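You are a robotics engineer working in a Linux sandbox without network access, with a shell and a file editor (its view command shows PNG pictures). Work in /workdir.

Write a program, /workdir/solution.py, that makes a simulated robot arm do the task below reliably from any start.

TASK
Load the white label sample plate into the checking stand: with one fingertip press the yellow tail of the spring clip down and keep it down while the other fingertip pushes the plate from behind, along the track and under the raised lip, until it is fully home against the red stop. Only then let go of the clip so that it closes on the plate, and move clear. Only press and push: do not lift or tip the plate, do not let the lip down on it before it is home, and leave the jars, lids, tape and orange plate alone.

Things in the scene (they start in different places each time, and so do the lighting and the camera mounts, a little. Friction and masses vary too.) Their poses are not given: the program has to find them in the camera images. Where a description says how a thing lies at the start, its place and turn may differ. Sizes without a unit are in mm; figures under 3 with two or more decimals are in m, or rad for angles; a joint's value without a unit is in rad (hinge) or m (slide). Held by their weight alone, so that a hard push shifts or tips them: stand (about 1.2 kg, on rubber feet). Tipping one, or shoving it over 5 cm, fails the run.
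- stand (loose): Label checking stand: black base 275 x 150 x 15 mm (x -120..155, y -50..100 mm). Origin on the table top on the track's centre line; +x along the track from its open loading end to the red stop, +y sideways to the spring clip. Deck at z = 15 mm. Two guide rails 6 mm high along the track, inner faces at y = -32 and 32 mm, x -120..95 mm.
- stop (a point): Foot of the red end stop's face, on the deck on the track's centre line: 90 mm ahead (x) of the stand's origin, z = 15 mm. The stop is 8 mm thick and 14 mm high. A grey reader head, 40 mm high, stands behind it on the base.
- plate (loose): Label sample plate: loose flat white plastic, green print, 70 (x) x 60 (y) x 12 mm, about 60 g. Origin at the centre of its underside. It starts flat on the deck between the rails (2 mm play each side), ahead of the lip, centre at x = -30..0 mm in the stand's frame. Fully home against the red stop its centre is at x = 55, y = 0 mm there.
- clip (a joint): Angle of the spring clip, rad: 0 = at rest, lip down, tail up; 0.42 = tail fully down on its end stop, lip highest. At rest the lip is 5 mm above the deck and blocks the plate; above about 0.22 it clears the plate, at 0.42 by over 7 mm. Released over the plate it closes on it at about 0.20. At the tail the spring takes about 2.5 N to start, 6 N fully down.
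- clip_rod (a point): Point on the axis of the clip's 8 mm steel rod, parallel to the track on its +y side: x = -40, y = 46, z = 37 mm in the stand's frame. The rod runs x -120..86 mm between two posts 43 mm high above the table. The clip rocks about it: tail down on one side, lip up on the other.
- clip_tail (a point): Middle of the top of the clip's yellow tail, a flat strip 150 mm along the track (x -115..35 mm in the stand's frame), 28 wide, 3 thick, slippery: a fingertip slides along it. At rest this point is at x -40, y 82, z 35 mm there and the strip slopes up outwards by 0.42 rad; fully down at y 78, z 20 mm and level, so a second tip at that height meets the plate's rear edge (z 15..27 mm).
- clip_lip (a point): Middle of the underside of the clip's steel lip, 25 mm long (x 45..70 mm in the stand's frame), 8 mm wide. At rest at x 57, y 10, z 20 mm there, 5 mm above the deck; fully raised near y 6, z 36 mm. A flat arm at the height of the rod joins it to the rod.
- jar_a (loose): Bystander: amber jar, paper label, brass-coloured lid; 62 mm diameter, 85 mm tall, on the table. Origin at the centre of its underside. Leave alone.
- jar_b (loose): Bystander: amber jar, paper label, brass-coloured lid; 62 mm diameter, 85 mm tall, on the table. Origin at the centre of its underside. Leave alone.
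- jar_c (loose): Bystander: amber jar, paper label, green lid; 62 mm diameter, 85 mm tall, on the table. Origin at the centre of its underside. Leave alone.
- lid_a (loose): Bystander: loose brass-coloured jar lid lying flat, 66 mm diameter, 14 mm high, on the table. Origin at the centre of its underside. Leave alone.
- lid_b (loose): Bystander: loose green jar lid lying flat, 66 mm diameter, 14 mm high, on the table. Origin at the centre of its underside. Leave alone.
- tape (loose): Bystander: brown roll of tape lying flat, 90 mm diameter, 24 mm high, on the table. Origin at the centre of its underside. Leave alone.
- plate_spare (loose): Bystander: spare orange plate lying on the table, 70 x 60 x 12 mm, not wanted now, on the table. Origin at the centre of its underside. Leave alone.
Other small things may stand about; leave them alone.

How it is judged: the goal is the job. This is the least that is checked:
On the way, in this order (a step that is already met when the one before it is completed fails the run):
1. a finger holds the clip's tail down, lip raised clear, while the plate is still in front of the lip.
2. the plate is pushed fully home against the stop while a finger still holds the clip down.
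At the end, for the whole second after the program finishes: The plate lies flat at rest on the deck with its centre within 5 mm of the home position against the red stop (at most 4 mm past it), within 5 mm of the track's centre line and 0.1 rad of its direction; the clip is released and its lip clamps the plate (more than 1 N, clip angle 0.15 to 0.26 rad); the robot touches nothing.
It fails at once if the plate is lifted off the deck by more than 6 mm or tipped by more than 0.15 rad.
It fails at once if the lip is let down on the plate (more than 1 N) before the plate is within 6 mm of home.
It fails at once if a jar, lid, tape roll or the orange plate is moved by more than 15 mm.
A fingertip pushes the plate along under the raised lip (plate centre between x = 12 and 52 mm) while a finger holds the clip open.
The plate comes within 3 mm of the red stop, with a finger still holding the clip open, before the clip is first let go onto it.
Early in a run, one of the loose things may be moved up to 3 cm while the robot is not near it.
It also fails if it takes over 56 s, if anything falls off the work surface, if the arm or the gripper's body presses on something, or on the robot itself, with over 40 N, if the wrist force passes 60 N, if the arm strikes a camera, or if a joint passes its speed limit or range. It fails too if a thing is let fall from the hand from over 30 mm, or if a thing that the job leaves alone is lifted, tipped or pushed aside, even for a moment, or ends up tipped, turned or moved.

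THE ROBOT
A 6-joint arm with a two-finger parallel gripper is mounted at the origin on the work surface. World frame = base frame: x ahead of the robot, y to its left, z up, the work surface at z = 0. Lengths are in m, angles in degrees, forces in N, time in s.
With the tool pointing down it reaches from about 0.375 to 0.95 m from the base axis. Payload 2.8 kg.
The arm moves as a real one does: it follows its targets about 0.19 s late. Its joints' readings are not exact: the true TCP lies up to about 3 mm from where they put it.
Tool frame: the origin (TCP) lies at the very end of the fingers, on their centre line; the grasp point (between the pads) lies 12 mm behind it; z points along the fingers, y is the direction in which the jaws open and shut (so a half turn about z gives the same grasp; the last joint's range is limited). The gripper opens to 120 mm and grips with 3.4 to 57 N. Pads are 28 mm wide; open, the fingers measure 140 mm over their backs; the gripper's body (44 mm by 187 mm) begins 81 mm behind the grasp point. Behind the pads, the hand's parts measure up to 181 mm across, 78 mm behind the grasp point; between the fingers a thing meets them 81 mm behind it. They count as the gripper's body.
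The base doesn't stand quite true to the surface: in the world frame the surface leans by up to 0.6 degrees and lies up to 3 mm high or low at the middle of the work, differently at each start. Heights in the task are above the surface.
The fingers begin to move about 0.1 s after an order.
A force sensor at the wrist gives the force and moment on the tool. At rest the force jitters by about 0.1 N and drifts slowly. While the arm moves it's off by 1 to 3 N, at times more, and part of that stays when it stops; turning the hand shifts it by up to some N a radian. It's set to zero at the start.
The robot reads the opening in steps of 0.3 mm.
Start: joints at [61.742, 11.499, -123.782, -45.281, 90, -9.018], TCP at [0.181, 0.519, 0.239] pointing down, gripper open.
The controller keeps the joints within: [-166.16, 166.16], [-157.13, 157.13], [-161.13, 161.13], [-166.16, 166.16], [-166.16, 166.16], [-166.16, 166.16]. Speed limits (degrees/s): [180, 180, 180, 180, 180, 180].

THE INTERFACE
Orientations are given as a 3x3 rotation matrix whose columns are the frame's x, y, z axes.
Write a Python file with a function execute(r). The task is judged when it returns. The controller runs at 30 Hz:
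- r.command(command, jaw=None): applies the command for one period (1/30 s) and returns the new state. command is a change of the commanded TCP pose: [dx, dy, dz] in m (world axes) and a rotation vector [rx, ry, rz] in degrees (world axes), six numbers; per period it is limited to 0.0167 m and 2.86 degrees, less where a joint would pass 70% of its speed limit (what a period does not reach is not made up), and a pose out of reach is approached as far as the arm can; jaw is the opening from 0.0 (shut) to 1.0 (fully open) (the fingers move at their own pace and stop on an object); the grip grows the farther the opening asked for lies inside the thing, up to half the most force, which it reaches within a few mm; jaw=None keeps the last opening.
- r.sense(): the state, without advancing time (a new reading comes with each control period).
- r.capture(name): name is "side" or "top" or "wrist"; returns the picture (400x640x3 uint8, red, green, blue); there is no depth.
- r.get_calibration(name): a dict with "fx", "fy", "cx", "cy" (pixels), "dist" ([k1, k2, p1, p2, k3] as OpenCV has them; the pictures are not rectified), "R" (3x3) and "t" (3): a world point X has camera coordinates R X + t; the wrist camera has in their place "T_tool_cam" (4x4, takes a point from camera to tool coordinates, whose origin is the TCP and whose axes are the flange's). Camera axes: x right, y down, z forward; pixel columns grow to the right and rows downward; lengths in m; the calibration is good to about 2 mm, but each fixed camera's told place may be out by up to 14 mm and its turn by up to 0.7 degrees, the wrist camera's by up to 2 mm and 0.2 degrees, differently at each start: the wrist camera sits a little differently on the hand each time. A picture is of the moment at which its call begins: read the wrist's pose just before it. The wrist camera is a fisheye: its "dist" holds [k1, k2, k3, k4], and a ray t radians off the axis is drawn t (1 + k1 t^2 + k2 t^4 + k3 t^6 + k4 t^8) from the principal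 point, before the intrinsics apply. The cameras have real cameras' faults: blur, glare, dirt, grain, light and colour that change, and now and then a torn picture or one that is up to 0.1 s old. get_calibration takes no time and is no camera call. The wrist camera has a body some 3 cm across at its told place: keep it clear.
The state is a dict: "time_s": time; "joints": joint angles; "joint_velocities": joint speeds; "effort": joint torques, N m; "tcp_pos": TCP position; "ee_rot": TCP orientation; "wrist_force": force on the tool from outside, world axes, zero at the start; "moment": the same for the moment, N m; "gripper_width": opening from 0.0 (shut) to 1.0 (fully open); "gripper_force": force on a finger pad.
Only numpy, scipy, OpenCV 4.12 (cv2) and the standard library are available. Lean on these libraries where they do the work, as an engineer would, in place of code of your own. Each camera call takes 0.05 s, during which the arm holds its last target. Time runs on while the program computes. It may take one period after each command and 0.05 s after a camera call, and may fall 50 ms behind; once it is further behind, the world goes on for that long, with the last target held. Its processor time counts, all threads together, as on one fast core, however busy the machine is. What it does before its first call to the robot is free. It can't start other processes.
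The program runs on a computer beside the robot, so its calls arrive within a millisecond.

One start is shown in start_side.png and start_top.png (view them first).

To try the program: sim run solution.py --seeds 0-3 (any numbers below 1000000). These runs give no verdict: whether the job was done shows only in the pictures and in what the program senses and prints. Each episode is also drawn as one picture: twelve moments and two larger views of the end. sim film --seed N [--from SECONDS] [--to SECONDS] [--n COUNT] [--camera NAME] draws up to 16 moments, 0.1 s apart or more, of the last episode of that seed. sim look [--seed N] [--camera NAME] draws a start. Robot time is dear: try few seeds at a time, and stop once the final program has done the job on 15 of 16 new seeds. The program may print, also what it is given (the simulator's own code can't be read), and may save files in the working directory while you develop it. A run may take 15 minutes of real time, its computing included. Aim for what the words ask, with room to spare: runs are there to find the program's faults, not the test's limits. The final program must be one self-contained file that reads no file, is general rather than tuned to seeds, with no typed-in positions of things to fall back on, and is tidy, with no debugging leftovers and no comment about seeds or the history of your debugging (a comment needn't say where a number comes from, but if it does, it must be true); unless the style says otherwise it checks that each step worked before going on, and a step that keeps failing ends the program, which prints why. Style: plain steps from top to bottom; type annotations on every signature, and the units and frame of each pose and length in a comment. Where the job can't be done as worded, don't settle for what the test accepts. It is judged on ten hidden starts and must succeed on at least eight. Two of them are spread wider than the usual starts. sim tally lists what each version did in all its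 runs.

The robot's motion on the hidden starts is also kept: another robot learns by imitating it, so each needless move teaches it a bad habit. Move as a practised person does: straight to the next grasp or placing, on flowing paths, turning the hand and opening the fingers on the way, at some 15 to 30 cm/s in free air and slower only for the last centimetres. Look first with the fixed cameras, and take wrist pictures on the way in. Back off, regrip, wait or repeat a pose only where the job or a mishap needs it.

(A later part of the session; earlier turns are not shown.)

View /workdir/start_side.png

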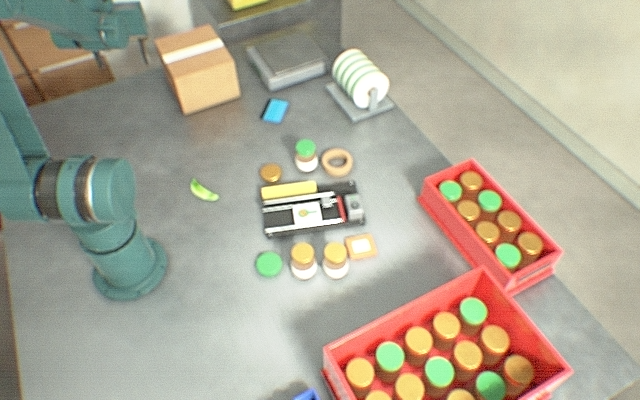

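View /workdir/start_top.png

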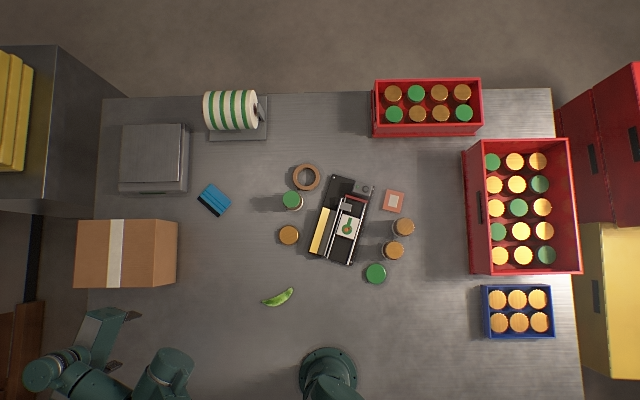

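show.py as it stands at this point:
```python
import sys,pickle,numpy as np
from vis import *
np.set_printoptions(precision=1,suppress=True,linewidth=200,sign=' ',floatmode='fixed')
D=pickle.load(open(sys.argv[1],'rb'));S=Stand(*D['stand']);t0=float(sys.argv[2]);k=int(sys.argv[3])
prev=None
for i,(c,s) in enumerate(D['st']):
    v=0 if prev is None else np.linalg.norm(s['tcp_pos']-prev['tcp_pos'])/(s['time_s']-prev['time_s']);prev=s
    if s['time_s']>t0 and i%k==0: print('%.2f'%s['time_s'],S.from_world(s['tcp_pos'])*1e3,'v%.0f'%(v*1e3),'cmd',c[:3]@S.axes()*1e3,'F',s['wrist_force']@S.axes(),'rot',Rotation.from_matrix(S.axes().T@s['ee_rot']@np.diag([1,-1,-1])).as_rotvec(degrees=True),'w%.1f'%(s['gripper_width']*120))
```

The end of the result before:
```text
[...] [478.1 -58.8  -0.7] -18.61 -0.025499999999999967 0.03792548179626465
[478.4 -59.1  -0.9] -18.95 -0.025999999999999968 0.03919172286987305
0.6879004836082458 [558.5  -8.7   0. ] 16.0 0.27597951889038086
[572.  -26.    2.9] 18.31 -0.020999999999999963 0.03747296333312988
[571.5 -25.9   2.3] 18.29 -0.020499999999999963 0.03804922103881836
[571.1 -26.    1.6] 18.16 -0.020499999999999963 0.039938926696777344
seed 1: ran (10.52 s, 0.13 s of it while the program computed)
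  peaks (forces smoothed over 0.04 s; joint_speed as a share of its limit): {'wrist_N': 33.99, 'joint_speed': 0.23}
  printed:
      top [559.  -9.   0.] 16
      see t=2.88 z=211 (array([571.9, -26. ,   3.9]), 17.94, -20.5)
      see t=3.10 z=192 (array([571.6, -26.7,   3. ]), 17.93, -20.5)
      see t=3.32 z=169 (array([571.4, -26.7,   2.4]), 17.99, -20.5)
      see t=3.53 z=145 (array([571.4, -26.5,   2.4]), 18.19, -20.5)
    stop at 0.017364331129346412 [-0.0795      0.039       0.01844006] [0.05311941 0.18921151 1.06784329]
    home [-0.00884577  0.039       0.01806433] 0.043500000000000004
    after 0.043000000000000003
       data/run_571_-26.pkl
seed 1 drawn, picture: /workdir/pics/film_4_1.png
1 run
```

```bash
cd /workdir; python3 show.py data/run_571_-26.pkl 0 6 | head -22; echo; python3 show.py data/run_571_-26.pkl 4.2 1 | head -145
```

View /workdir/pics/film_4_1.png

```text
0.22 [-206.0  636.4  229.6] v0 cmd [ 0.0  0.0  0.0] F [ 0.5  0.2  0.3] rot [-0.3  0.9 52.8] w120.0
0.42 [-205.8  636.6  229.9] v8 cmd [ 0.5 -2.3 -0.0] F [ 0.6  0.7  1.0] rot [-0.3  0.9 52.8] w93.5
0.62 [-201.6  628.7  233.5] v85 cmd [ 0.9 -4.5 -0.2] F [-0.4  1.7  0.3] rot [-0.1  0.4 51.6] w70.5
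0.82 [-196.0  605.2  234.4] v145 cmd [ 1.2 -6.2 -0.2] F [-0.1  1.1 -0.1] rot [-0.0  0.2 48.8] w69.9
1.02 [-188.8  570.9  233.8] v196 cmd [ 1.6 -7.7 -0.2] F [-0.3 -0.2  1.4] rot [-0.1  0.2 44.9] w69.9
1.22 [-179.7  527.5  232.8] v238 cmd [ 1.8 -8.7 -0.2] F [-0.1  0.9 -0.0] rot [-0.2  0.2 40.0] w69.9
1.42 [-169.1  477.3  232.0] v267 cmd [ 2.0 -9.4 -0.1] F [ 1.3 -0.3  0.5] rot [-0.2  0.2 34.3] w69.9
1.62 [-157.3  422.3  231.3] v288 cmd [ 2.1 -9.8 -0.1] F [-1.0  3.4 -1.7] rot [-0.3  0.2 28.3] w69.9
1.82 [-144.9  364.6  230.8] v298 cmd [ 2.1 -9.7 -0.1] F [ 1.2  2.0  1.9] rot [-0.3  0.1 22.2] w69.9
2.02 [-132.3  306.4  230.4] v296 cmd [ 2.0 -9.4 -0.1] F [-0.7  0.4 -0.1] rot [-0.4  0.1 16.2] w69.9
2.22 [-121.2  249.8  231.0] v278 cmd [ 1.9 -8.6 -0.1] F [ 1.8  0.0 -1.1] rot [-0.4 -0.1 10.6] w69.9
2.42 [-112.0  197.5  229.3] v261 cmd [ 1.8 -7.5 -1.1] F [-0.4 -1.3  1.9] rot [-0.4 -0.0  5.7] w69.9
2.62 [-100.8  150.4  225.3] v229 cmd [ 1.4 -6.1 -2.3] F [ 1.0  0.4  3.3] rot [-0.4 -0.0  1.8] w69.9
2.82 [-91.7 111.2 214.1] v193 cmd [ 1.0 -4.2 -3.2] F [-1.3 -0.2  2.6] rot [-0.4 -0.0 -0.8] w69.9
3.07 [-83.8  76.4 193.5] v179 cmd [ 0.5 -3.8 -3.8] F [-0.9  0.9  0.8] rot [-0.4 -0.0 -1.7] w69.9
3.32 [-79.1  47.8 166.2] v146 cmd [ 0.0 -0.8 -4.2] F [-0.5 -0.3 -0.1] rot [-0.4 -0.0 -0.9] w69.9
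3.62 [-75.3  37.4 130.3] v146 cmd [ -0.3   0.0 -10.2] F [ 0.3 -0.2 -1.3] rot [-0.4 -0.3 -0.3] w69.9
3.82 [-75.7  36.5 105.5] v137 cmd [-0.2  0.1 -3.6] F [ 0.7  0.2 -0.1] rot [-0.3 -0.2 -0.1] w69.9
4.02 [-76.6  36.7  82.4] v104 cmd [-0.1  0.1 -2.7] F [-0.6  0.7 -0.4] rot [-0.2 -0.2 -0.0] w69.9
4.22 [-77.5  37.5  64.4] v83 cmd [-0.1  0.1 -1.5] F [-0.0 -0.4  0.8] rot [-0.1 -0.1  0.0] w69.9
4.42 [-79.7  39.3  50.9] v45 cmd [ 0.0  0.0 -1.2] F [ 0.1 -0.0  1.0] rot [ 0.2  0.2  0.1] w69.9
4.62 [-81.2  40.3  42.6] v43 cmd [ 0.0  0.0 -1.2] F [ 0.2  0.2  1.0] rot [ 0.3  0.3  0.2] w69.9

4.22 [-77.5  37.5  64.4] v83 cmd [-0.1  0.1 -1.5] F [-0.0 -0.4  0.8] rot [-0.1 -0.1  0.0] w69.9
4.25 [-77.9  37.8  61.6] v86 cmd [-0.1  0.1 -1.3] F [-0.3 -0.8  0.1] rot [-0.0 -0.1  0.1] w69.9
4.28 [-78.4  38.2  58.9] v84 cmd [-0.1  0.0 -0.1] F [ 0.1  0.3  0.1] rot [ 0.0  0.0  0.1] w69.9
4.32 [-78.8  38.6  56.4] v78 cmd [-0.0  0.0 -1.1] F [ 0.5 -0.3 -0.0] rot [ 0.1  0.1  0.1] w69.9
4.35 [-79.3  38.9  54.2] v68 cmd [ 0.0  0.0 -1.2] F [ 0.2 -0.1  0.9] rot [ 0.2  0.1  0.1] w69.9
4.38 [-79.6  39.1  52.4] v54 cmd [ 0.0  0.0 -1.2] F [-0.1  0.6  1.1] rot [ 0.2  0.2  0.1] w69.9
4.42 [-79.7  39.3  50.9] v45 cmd [ 0.0  0.0 -1.2] F [ 0.1 -0.0  1.0] rot [ 0.2  0.2  0.1] w69.9
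4.45 [-79.8  39.4  49.6] v41 cmd [ 0.0  0.0 -1.2] F [-0.4  0.3  1.1] rot [ 0.2  0.2  0.1] w69.9
4.48 [-80.1  39.5  48.2] v43 cmd [ 0.0  0.0 -1.2] F [-0.3  0.5  1.0] rot [ 0.2  0.2  0.1] w69.9
4.52 [-80.4  39.7  46.7] v43 cmd [ 0.0  0.0 -1.2] F [ 0.5  0.3  1.0] rot [ 0.3  0.2  0.1] w69.9
4.55 [-80.6  40.0  45.4] v42 cmd [ 0.0  0.0 -1.2] F [ 0.8  0.0  1.2] rot [ 0.3  0.3  0.2] w69.9
4.58 [-80.9  40.1  44.0] v42 cmd [ 0.0  0.0 -1.2] F [ 0.1 -0.3  1.3] rot [ 0.3  0.3  0.2] w69.9
4.62 [-81.2  40.3  42.6] v43 cmd [ 0.0  0.0 -1.2] F [ 0.2  0.2  1.0] rot [ 0.3  0.3  0.2] w69.9
4.65 [-81.5  40.5  41.3] v42 cmd [ 0.0  0.0 -1.2] F [ 0.4 -0.6  1.0] rot [ 0.4  0.3  0.2] w69.9
4.68 [-81.8  40.7  39.9] v42 cmd [ 0.0  0.0 -1.2] F [ 0.2 -0.3  0.3] rot [ 0.4  0.4  0.2] w69.9
4.72 [-82.1  40.9  38.6] v41 cmd [ 0.0  0.0 -1.2] F [ 0.1 -0.2  0.6] rot [ 0.4  0.4  0.2] w69.9
4.75 [-82.4  41.0  37.3] v41 cmd [ 0.0  0.0 -1.2] F [ 0.3  0.4  1.0] rot [ 0.4  0.4  0.2] w69.9
4.78 [-82.7  41.2  35.9] v42 cmd [ 0.0  0.0 -1.2] F [-0.2 -0.1  0.5] rot [ 0.4  0.5  0.2] w69.9
4.82 [-83.0  41.4  34.6] v40 cmd [ 0.0  0.0 -1.2] F [-0.2  0.5  0.4] rot [ 0.5  0.5  0.2] w69.9
4.85 [-83.0  41.5  33.5] v34 cmd [ 0.0  0.0 -1.2] F [-0.2  0.5  3.4] rot [ 0.5  0.5  0.2] w69.9
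4.88 [-82.8  41.3  32.5] v31 cmd [ 0.0  0.0 -1.2] F [-1.2 -0.2  3.2] rot [ 0.4  0.5  0.2] w69.9
4.92 [-82.4  41.0  31.5] v32 cmd [ 0.0  0.0 -1.1] F [-1.3  0.2  3.1] rot [ 0.4  0.4  0.2] w69.9
4.95 [-82.2  40.7  30.4] v34 cmd [ 0.0  0.0 -1.0] F [-2.2 -0.6  3.4] rot [ 0.4  0.4  0.2] w69.9
4.98 [-82.0  40.6  29.3] v34 cmd [ 0.0  0.0 -0.9] F [-2.4 -0.8  4.4] rot [ 0.4  0.4  0.2] w69.9
5.02 [-81.8  40.4  28.2] v34 cmd [ 0.0  0.0 -0.8] F [-2.3 -0.9  4.5] rot [ 0.3  0.4  0.2] w69.9
5.05 [-81.8  40.2  27.2] v33 cmd [ 0.0  0.0 -0.7] F [-2.8 -0.6  4.1] rot [ 0.3  0.4  0.2] w69.9
5.08 [-81.7  40.1  26.2] v31 cmd [ 0.0  0.0 -0.6] F [-2.5 -0.5  4.3] rot [ 0.3  0.4  0.2] w69.9
5.12 [-81.5  39.9  25.3] v27 cmd [ 0.0  0.0 -0.6] F [-2.2 -1.3  4.7] rot [ 0.3  0.4  0.2] w69.9
5.15 [-81.3  39.8  24.5] v24 cmd [ 0.0  0.0 -0.5] F [-2.2 -1.6  5.2] rot [ 0.3  0.4  0.2] w69.9
5.18 [-81.2  39.7  23.7] v24 cmd [ 0.0  0.0 -0.5] F [-2.1 -1.5  5.6] rot [ 0.2  0.3  0.2] w69.9
5.22 [-81.1  39.5  23.1] v20 cmd [ 0.0  0.0 -0.4] F [-2.1 -1.4  5.2] rot [ 0.2  0.3  0.2] w69.9
5.25 [-80.9  39.5  22.5] v19 cmd [ 0.0  0.0 -0.4] F [-2.1 -1.6  4.6] rot [ 0.2  0.3  0.2] w69.9
5.28 [-80.8  39.5  21.9] v17 cmd [ 0.0  0.0 -0.3] F [-2.3 -2.1  5.2] rot [ 0.2  0.3  0.2] w69.9
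5.32 [-80.7  39.4  21.4] v16 cmd [ 0.0  0.0 -0.3] F [-2.3 -2.2  6.1] rot [ 0.2  0.3  0.2] w69.9
5.35 [-80.6  39.4  21.0] v14 cmd [ 0.0  0.0 -0.3] F [-2.2 -2.6  5.8] rot [ 0.2  0.3  0.2] w69.9
5.38 [-80.5  39.3  20.6] v12 cmd [ 0.0  0.0 -0.3] F [-2.2 -2.4  5.7] rot [ 0.2  0.2  0.2] w69.9
5.42 [-80.5  39.3  20.2] v12 cmd [ 0.0  0.0 -0.3] F [-1.8 -2.4  5.7] rot [ 0.2  0.2  0.2] w69.9
5.45 [-80.4  39.2  19.8] v11 cmd [ 0.0  0.0 -0.3] F [-1.8 -2.4  6.1] rot [ 0.2  0.2  0.2] w69.9
5.48 [-80.3  39.2  19.5] v10 cmd [ 0.0  0.0 -0.3] F [-1.8 -2.2  6.3] rot [ 0.2  0.2  0.2] w69.9
5.52 [-80.3  39.2  19.2] v10 cmd [ 0.0  0.0 -0.3] F [-1.8 -2.5  6.8] rot [ 0.2  0.2  0.2] w69.9
5.55 [-80.2  39.2  18.9] v9 cmd [ 0.0  0.0 -0.3] F [-1.4 -2.6  6.8] rot [ 0.2  0.2  0.2] w69.9
5.58 [-80.1  39.2  18.6] v9 cmd [ 0.0  0.0 -0.3] F [-1.5 -2.2  6.6] rot [ 0.2  0.2  0.2] w69.9
5.62 [-80.1  39.1  18.3] v10 cmd [ 0.0  0.0 -0.3] F [-1.6 -2.0  6.7] rot [ 0.2  0.2  0.2] w69.9
5.65 [-80.0  39.2  18.0] v10 cmd [ 0.0  0.0 -0.3] F [-1.2 -2.2  6.5] rot [ 0.2  0.2  0.2] w69.9
5.68 [-79.9  39.2  17.7] v10 cmd [ 0.0  0.0 -0.3] F [-1.3 -2.0  6.8] rot [ 0.2  0.1  0.2] w69.9
5.72 [-79.9  39.1  17.5] v6 cmd [ 0.0  0.0 -0.3] F [-3.4 -1.5 10.7] rot [ 0.2  0.1  0.2] w69.9
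5.75 [-79.9  39.1  17.4] v3 cmd [ 0.0  0.0 -0.3] F [-4.5 -0.7 13.5] rot [ 0.2  0.1  0.2] w69.9
5.78 [-79.8  39.1  17.3] v3 cmd [ 0.3 -0.0 -0.4] F [-5.9 -1.0 16.7] rot [ 0.1  0.1  0.2] w69.9
5.82 [-79.8  39.1  17.2] v4 cmd [ 0.6  0.0  0.0] F [-7.6 -0.6 19.3] rot [ 0.1  0.0  0.2] w69.9
5.85 [-79.7  39.1  17.0] v4 cmd [ 0.8 -0.0  0.0] F [-8.9 -0.2 22.7] rot [ 0.1  0.0  0.3] w69.9
5.88 [-79.7  39.0  16.9] v4 cmd [ 1.1 -0.0  0.0] F [-10.7   0.2  25.7] rot [ 0.1 -0.0  0.3] w69.9
5.92 [-79.6  39.0  16.8] v4 cmd [ 1.4  0.0  0.0] F [-13.0   0.7  28.7] rot [ 0.1 -0.0  0.3] w69.9
5.95 [-79.5  38.9  16.7] v4 cmd [ 1.7  0.0  0.0] F [-15.9   1.3  31.6] rot [ 0.1  0.0  0.4] w69.9
5.98 [-79.1  39.0  16.7] v14 cmd [ 1.9 -0.0  0.0] F [-17.1   0.7  31.2] rot [ 0.0 -0.0  0.4] w69.9
6.02 [-78.0  39.0  16.9] v31 cmd [ 2.2 -0.0  0.0] F [-15.0   1.7  28.6] rot [ 0.0 -0.1  0.5] w69.9
6.05 [-76.3  39.0  17.1] v52 cmd [ 2.5  0.0  0.0] F [-11.5   0.4  24.0] rot [-0.0 -0.2  0.5] w69.9
6.08 [-74.5  38.9  17.1] v55 cmd [ 2.7  0.0  0.0] F [-10.2   0.6  22.7] rot [-0.0 -0.3  0.5] w69.9
6.12 [-73.0  38.8  17.1] v47 cmd [ 2.7 -0.0  0.0] F [-11.5   1.9  23.5] rot [-0.0 -0.3  0.5] w69.9
6.15 [-71.1  38.8  17.1] v55 cmd [ 2.7 -0.0  0.0] F [-11.9   1.4  24.2] rot [-0.0 -0.3  0.6] w69.9
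6.18 [-69.0  38.7  17.0] v62 cmd [ 2.7  0.0  0.0] F [-12.4   1.2  25.4] rot [-0.1 -0.3  0.6] w69.9
6.22 [-66.8  38.6  17.0] v66 cmd [ 2.7  0.0  0.0] F [-13.2   2.0  27.1] rot [-0.1 -0.3  0.6] w69.9
6.25 [-64.5  38.6  17.0] v71 cmd [ 2.7 -0.0  0.0] F [-13.1   1.9  27.3] rot [-0.1 -0.3  0.6] w69.9
6.28 [-62.0  38.6  17.0] v74 cmd [ 2.7 -0.0  0.0] F [-13.2   0.8  26.5] rot [-0.1 -0.3  0.6] w69.9
6.32 [-59.4  38.6  17.0] v77 cmd [ 2.7  0.0  0.0] F [-13.8   1.0  25.7] rot [-0.1 -0.3  0.6] w69.9
6.35 [-56.9  38.6  17.0] v78 cmd [ 2.7 -0.0  0.0] F [-13.7   1.0  25.5] rot [-0.1 -0.3  0.6] w69.9
6.38 [-54.2  38.5  17.0] v80 cmd [ 2.7  0.0  0.0] F [-13.3   1.4  25.0] rot [-0.1 -0.3  0.6] w69.9
6.42 [-51.5  38.5  17.1] v80 cmd [ 2.7 -0.0  0.0] F [-12.1   1.2  25.2] rot [-0.1 -0.3  0.6] w69.9
6.45 [-48.9  38.5  17.1] v80 cmd [ 2.7  0.0  0.0] F [-11.2   0.4  22.6] rot [-0.1 -0.3  0.5] w69.9
6.48 [-46.2  38.6  17.1] v81 cmd [ 2.7 -0.0  0.0] F [-11.0   0.3  20.9] rot [-0.1 -0.3  0.5] w69.9
6.52 [-43.4  38.6  17.1] v82 cmd [ 2.7  0.0  0.0] F [-10.6   0.1  20.6] rot [-0.1 -0.3  0.5] w69.9
6.55 [-40.7  38.6  17.1] v83 cmd [ 2.7 -0.0  0.0] F [-10.7   1.6  22.3] rot [-0.0 -0.3  0.5] w69.9
6.58 [-38.1  38.6  17.0] v78 cmd [ 2.7  0.0  0.0] F [-11.6   0.8  22.5] rot [-0.0 -0.3  0.5] w69.9
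6.62 [-35.4  38.6  17.0] v80 cmd [ 2.7 -0.0  0.0] F [-11.0   1.0  21.2] rot [-0.0 -0.3  0.5] w69.9
6.65 [-32.8  38.6  17.0] v80 cmd [ 2.6  0.0  0.0] F [-11.3  -0.3  21.8] rot [-0.0 -0.3  0.5] w69.9
6.68 [-30.1  38.6  17.0] v80 cmd [ 2.3  0.0  0.0] F [-12.2  -0.2  21.7] rot [-0.0 -0.3  0.5] w69.9
6.72 [-27.5  38.7  17.0] v79 cmd [ 2.1 -0.0  0.0] F [-12.4  -0.8  22.3] rot [-0.0 -0.3  0.5] w69.9
6.75 [-24.8  38.6  17.0] v79 cmd [ 1.9 -0.0  0.0] F [-10.0   0.2  21.6] rot [-0.0 -0.3  0.5] w69.9
6.78 [-22.3  38.7  17.0] v77 cmd [ 1.7  0.0  0.0] F [-11.3   1.2  20.3] rot [-0.0 -0.3  0.5] w69.9
6.82 [-19.9  38.7  16.9] v71 cmd [ 1.5 -0.0  0.0] F [-10.1   0.5  19.0] rot [-0.0 -0.3  0.5] w69.9
6.85 [-17.6  38.7  16.9] v69 cmd [ 1.4 -0.0  0.0] F [-9.9  0.9 19.6] rot [ 0.0 -0.3  0.5] w69.9
6.88 [-15.6  38.7  16.9] v61 cmd [ 1.2 -0.0  0.0] F [-9.6  0.3 19.9] rot [ 0.0 -0.3  0.5] w69.9
6.92 [-13.6  38.7  16.9] v57 cmd [ 1.1  0.0  0.0] F [-10.8   1.2  19.6] rot [ 0.0 -0.3  0.5] w69.9
6.95 [-11.9  38.7  16.9] v53 cmd [ 1.0 -0.0  0.0] F [-10.8   0.9  20.2] rot [ 0.0 -0.3  0.5] w69.9
6.98 [-10.3  38.8  16.9] v47 cmd [ 0.9 -0.0  0.0] F [-10.1   0.2  19.8] rot [ 0.0 -0.3  0.5] w69.9
7.02 [-8.8 38.8 16.9] v44 cmd [ 0.8  0.0  0.0] F [-9.9  0.2 19.8] rot [ 0.0 -0.3  0.5] w69.9
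7.05 [-7.6 38.8 16.9] v38 cmd [-5.6 -0.0  0.0] F [-9.3  0.1 19.4] rot [ 0.0 -0.3  0.5] w69.9
7.08 [-6.4 38.8 16.9] v36 cmd [ 0.0  0.0  0.0] F [-9.1  0.3 19.1] rot [ 0.0 -0.3  0.5] w69.9
7.12 [-5.6 38.8 17.0] v23 cmd [ 0.0  0.0  0.0] F [-7.3  0.9 16.6] rot [ 0.0 -0.4  0.5] w69.9
7.15 [-5.7 38.8 17.0] v2 cmd [ 0.0  0.0  0.0] F [-5.7 -0.0 15.6] rot [ 0.0 -0.4  0.5] w69.9
7.18 [-5.6 38.8 16.9] v2 cmd [ 0.0  0.0  0.0] F [-6.8 -0.1 15.6] rot [ 0.1 -0.4  0.5] w69.9
7.22 [-5.7 38.9 17.0] v2 cmd [ 0.0  0.0  0.0] F [-6.0 -0.3 15.7] rot [ 0.0 -0.4  0.5] w69.9
7.25 [-5.7 38.8 17.0] v1 cmd [ 0.0  0.0  0.0] F [-6.4 -0.4 15.4] rot [ 0.0 -0.4  0.5] w69.9
7.28 [-5.7 38.8 16.9] v1 cmd [ 0.0  0.0  0.0] F [-6.2 -0.5 15.9] rot [ 0.1 -0.4  0.5] w69.9
7.32 [-5.7 38.9 17.0] v1 cmd [ 0.0  0.0  0.0] F [-6.3 -0.5 15.7] rot [ 0.1 -0.4  0.5] w69.9
7.35 [-5.7 38.9 17.0] v1 cmd [ 0.0  0.0  0.0] F [-6.5 -0.5 15.7] rot [ 0.0 -0.4  0.5] w69.9
7.43 [-5.7 38.8 17.0] v0 cmd [ 0.0  0.0  0.0] F [-6.1 -0.4 15.9] rot [ 0.0 -0.4  0.5] w69.9
7.47 [-5.7 38.9 17.0] v1 cmd [ 0.0  0.0  0.2] F [-6.2 -0.5 15.9] rot [ 0.0 -0.4  0.5] w69.9
7.50 [-5.7 38.9 17.0] v1 cmd [ 0.0  0.0  0.4] F [-6.3 -0.3 15.9] rot [ 0.1 -0.4  0.5] w69.9
7.53 [-5.7 38.9 16.9] v1 cmd [ 0.0  0.0  0.7] F [-6.3 -0.4 15.4] rot [ 0.1 -0.4  0.5] w69.9
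7.57 [-5.7 38.9 17.0] v1 cmd [ 0.0  0.0  1.0] F [-6.4 -0.3 15.6] rot [ 0.0 -0.4  0.5] w69.9
7.60 [-5.6 38.8 17.0] v1 cmd [ 0.0  0.0  1.3] F [-6.2 -0.3 15.7] rot [ 0.0 -0.4  0.5] w69.9
7.63 [-5.7 38.9 17.0] v1 cmd [ 0.0  0.0  1.5] F [-6.3 -0.2 15.7] rot [ 0.0 -0.4  0.5] w69.9
7.67 [-5.7 38.8 17.0] v1 cmd [ 0.0  0.0  1.7] F [-6.3 -0.5 15.7] rot [ 0.0 -0.4  0.5] w69.9
7.70 [-5.7 38.9 17.0] v1 cmd [ 0.0  0.0  1.9] F [-5.6 -0.9 15.2] rot [ 0.1 -0.4  0.5] w69.9
7.73 [-5.8 38.9 17.1] v5 cmd [ 0.0  0.0  2.1] F [-2.5 -1.3  9.3] rot [ 0.1 -0.3  0.5] w69.9
7.77 [-5.8 39.1 17.6] v14 cmd [ 0.0  0.0  2.3] F [-0.2 -1.8  6.2] rot [ 0.2 -0.2  0.4] w69.9
7.80 [-5.8 39.5 18.5] v32 cmd [ 0.0  0.0  2.5] F [-0.9 -0.2  5.7] rot [ 0.2 -0.2  0.4] w69.9
7.83 [-5.8 40.0 19.9] v43 cmd [ 0.0  0.0  2.6] F [-0.4  1.5  5.0] rot [ 0.3 -0.2  0.4] w69.9
7.87 [-5.8 40.5 21.5] v50 cmd [ 0.0  0.0  2.8] F [ 0.5  1.9  3.5] rot [ 0.4 -0.2  0.5] w69.9
7.90 [-6.4 40.5 23.3] v56 cmd [ 0.0  0.0  2.9] F [ 0.7  0.7  3.4] rot [ 0.4 -0.1  0.4] w69.9
7.93 [-7.0 40.5 25.4] v67 cmd [ 0.0  0.0  3.0] F [ 0.6  0.4  2.3] rot [ 0.4 -0.0  0.4] w69.9
7.97 [-8.1 40.8 27.4] v70 cmd [ 0.0  0.0  3.1] F [ 0.7  0.8  0.8] rot [ 0.5  0.1  0.4] w69.9
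8.00 [-9.0 41.3 29.7] v75 cmd [ 0.0  0.0  3.2] F [-1.2  0.7  0.5] rot [ 0.5  0.3  0.4] w69.9
8.03 [-9.3 41.5 32.6] v89 cmd [ 0.0  0.0  3.3] F [-0.9  1.9 -0.2] rot [ 0.5  0.3  0.4] w69.9
8.07 [-9.2 41.4 36.0] v101 cmd [ 0.0  0.0  3.3] F [-0.9  2.6  0.1] rot [ 0.5  0.2  0.4] w69.9
8.10 [-9.1 41.3 39.5] v104 cmd [ 0.0  0.0  3.4] F [-1.0  0.8  1.1] rot [ 0.5  0.2  0.4] w69.9
8.13 [-9.0 41.3 42.9] v102 cmd [ 0.0  0.0  3.4] F [ 0.3  0.3  0.5] rot [ 0.5  0.2  0.3] w69.9
8.17 [-9.0 41.4 46.3] v102 cmd [ 0.0  0.0  3.4] F [ 0.1 -0.2  0.3] rot [ 0.5  0.2  0.3] w69.9
8.20 [-9.1 41.3 49.7] v103 cmd [ 0.0  0.0  3.4] F [ 0.4  1.7 -0.4] rot [ 0.5  0.2  0.3] w69.9
8.23 [-9.2 41.2 53.1] v102 cmd [ 0.0  0.0  3.4] F [-0.4  1.0 -0.4] rot [ 0.4  0.2  0.3] w69.9
8.27 [-9.2 41.2 56.6] v105 cmd [ 0.0  0.0  3.4] F [-0.7  0.6  0.5] rot [ 0.4  0.2  0.3] w69.9
8.30 [-9.3 41.1 60.0] v103 cmd [ 0.0  0.0  3.3] F [-0.8  1.8  1.6] rot [ 0.4  0.2  0.3] w69.9
8.33 [-9.3 41.1 63.5] v104 cmd [ 0.0  0.0  3.3] F [-1.1  0.3  0.6] rot [ 0.4  0.2  0.3] w69.9
8.37 [-9.4 41.1 66.8] v101 cmd [ 0.0  0.0  3.2] F [-0.7  0.6  1.2] rot [ 0.4  0.2  0.3] w69.9
8.40 [-9.4 41.1 70.2] v102 cmd [ 0.0  0.0  3.1] F [ 0.5 -0.1  1.2] rot [ 0.4  0.2  0.3] w69.9
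8.43 [-9.5 41.1 73.6] v100 cmd [ 0.0  0.0  3.0] F [ 0.1  0.6  0.8] rot [ 0.4  0.2  0.3] w69.9
8.47 [-9.5 41.0 76.9] v99 cmd [ 0.0  0.0  2.9] F [ 0.2  0.2 -0.3] rot [ 0.4  0.2  0.3] w69.9
8.50 [-9.5 41.0 80.1] v97 cmd [ 0.0  0.0  2.8] F [ 0.0  0.2  0.1] rot [ 0.4  0.2  0.3] w69.9
8.53 [-9.5 41.0 83.3] v95 cmd [ 0.0  0.0  2.6] F [-0.7  0.7  0.4] rot [ 0.4  0.2  0.3] w69.9
8.57 [-9.6 41.0 86.4] v93 cmd [ 0.0  0.0  2.5] F [-0.2  0.6 -0.0] rot [ 0.4  0.2  0.3] w69.9
8.60 [-9.7 41.0 89.3] v88 cmd [ 0.0  0.0  2.3] F [-0.4  1.7 -0.2] rot [ 0.4  0.2  0.3] w69.9
8.63 [-9.7 41.0 92.2] v86 cmd [ 0.0  0.0  2.1] F [-0.2  0.9  0.6] rot [ 0.4  0.2  0.3] w69.9
8.67 [-9.8 41.1 94.8] v80 cmd [ 0.0  0.0  1.9] F [-0.7  1.0  0.1] rot [ 0.4  0.3  0.3] w69.9
8.70 [-10.0  41.1  97.4] v76 cmd [ 0.0  0.0  1.7] F [-0.1  0.2 -0.2] rot [ 0.4  0.3  0.3] w69.9
8.73 [-10.1  41.2  99.7] v70 cmd [ 0.0  0.0  1.5] F [ 0.3 -0.2  0.1] rot [ 0.4  0.3  0.3] w69.9
8.77 [-10.3  41.3 101.9] v66 cmd [ 0.0  0.0  1.3] F [ 0.1 -0.1  0.6] rot [ 0.4  0.3  0.3] w69.9
8.80 [-10.5  41.4 103.9] v60 cmd [ 0.0  0.0  1.0] F [-0.1 -0.2  0.4] rot [ 0.4  0.3  0.3] w69.9
8.83 [-10.6  41.4 105.7] v55 cmd [ 0.0  0.0  0.7] F [ 0.0 -0.3  0.8] rot [ 0.4  0.3  0.3] w69.9
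8.87 [-10.8  41.5 107.3] v47 cmd [ 0.0  0.0  0.4] F [-0.8 -0.1  0.7] rot [ 0.4  0.4  0.3] w69.9
8.90 [-11.0  41.6 108.7] v42 cmd [ 0.0  0.0  0.2] F [-0.8  0.1 -0.0] rot [ 0.4  0.4  0.3] w69.9
8.93 [-11.1  41.7 109.8] v35 cmd [ 0.0  0.0  0.0] F [-0.8  0.7  0.0] rot [ 0.4  0.4  0.3] w69.9
8.97 [-11.2  41.7 110.7] v27 cmd [ 0.0  0.0  0.0] F [-0.5  0.0  0.6] rot [ 0.4  0.4  0.3] w69.9
9.00 [-11.3  41.8 111.4] v20 cmd [ 0.0  0.0  0.0] F [-0.3  0.1  0.4] rot [ 0.4  0.4  0.3] w69.9
9.03 [-11.4  41.8 111.8] v13 cmd [ 0.0  0.0  0.0] F [-0.2 -0.1  0.3] rot [ 0.4  0.4  0.3] w69.9
9.07 [-11.6  41.9 112.1] v9 cmd [ 0.0  0.0  0.0] F [-0.2  0.4  0.5] rot [ 0.4  0.4  0.3] w69.9
```

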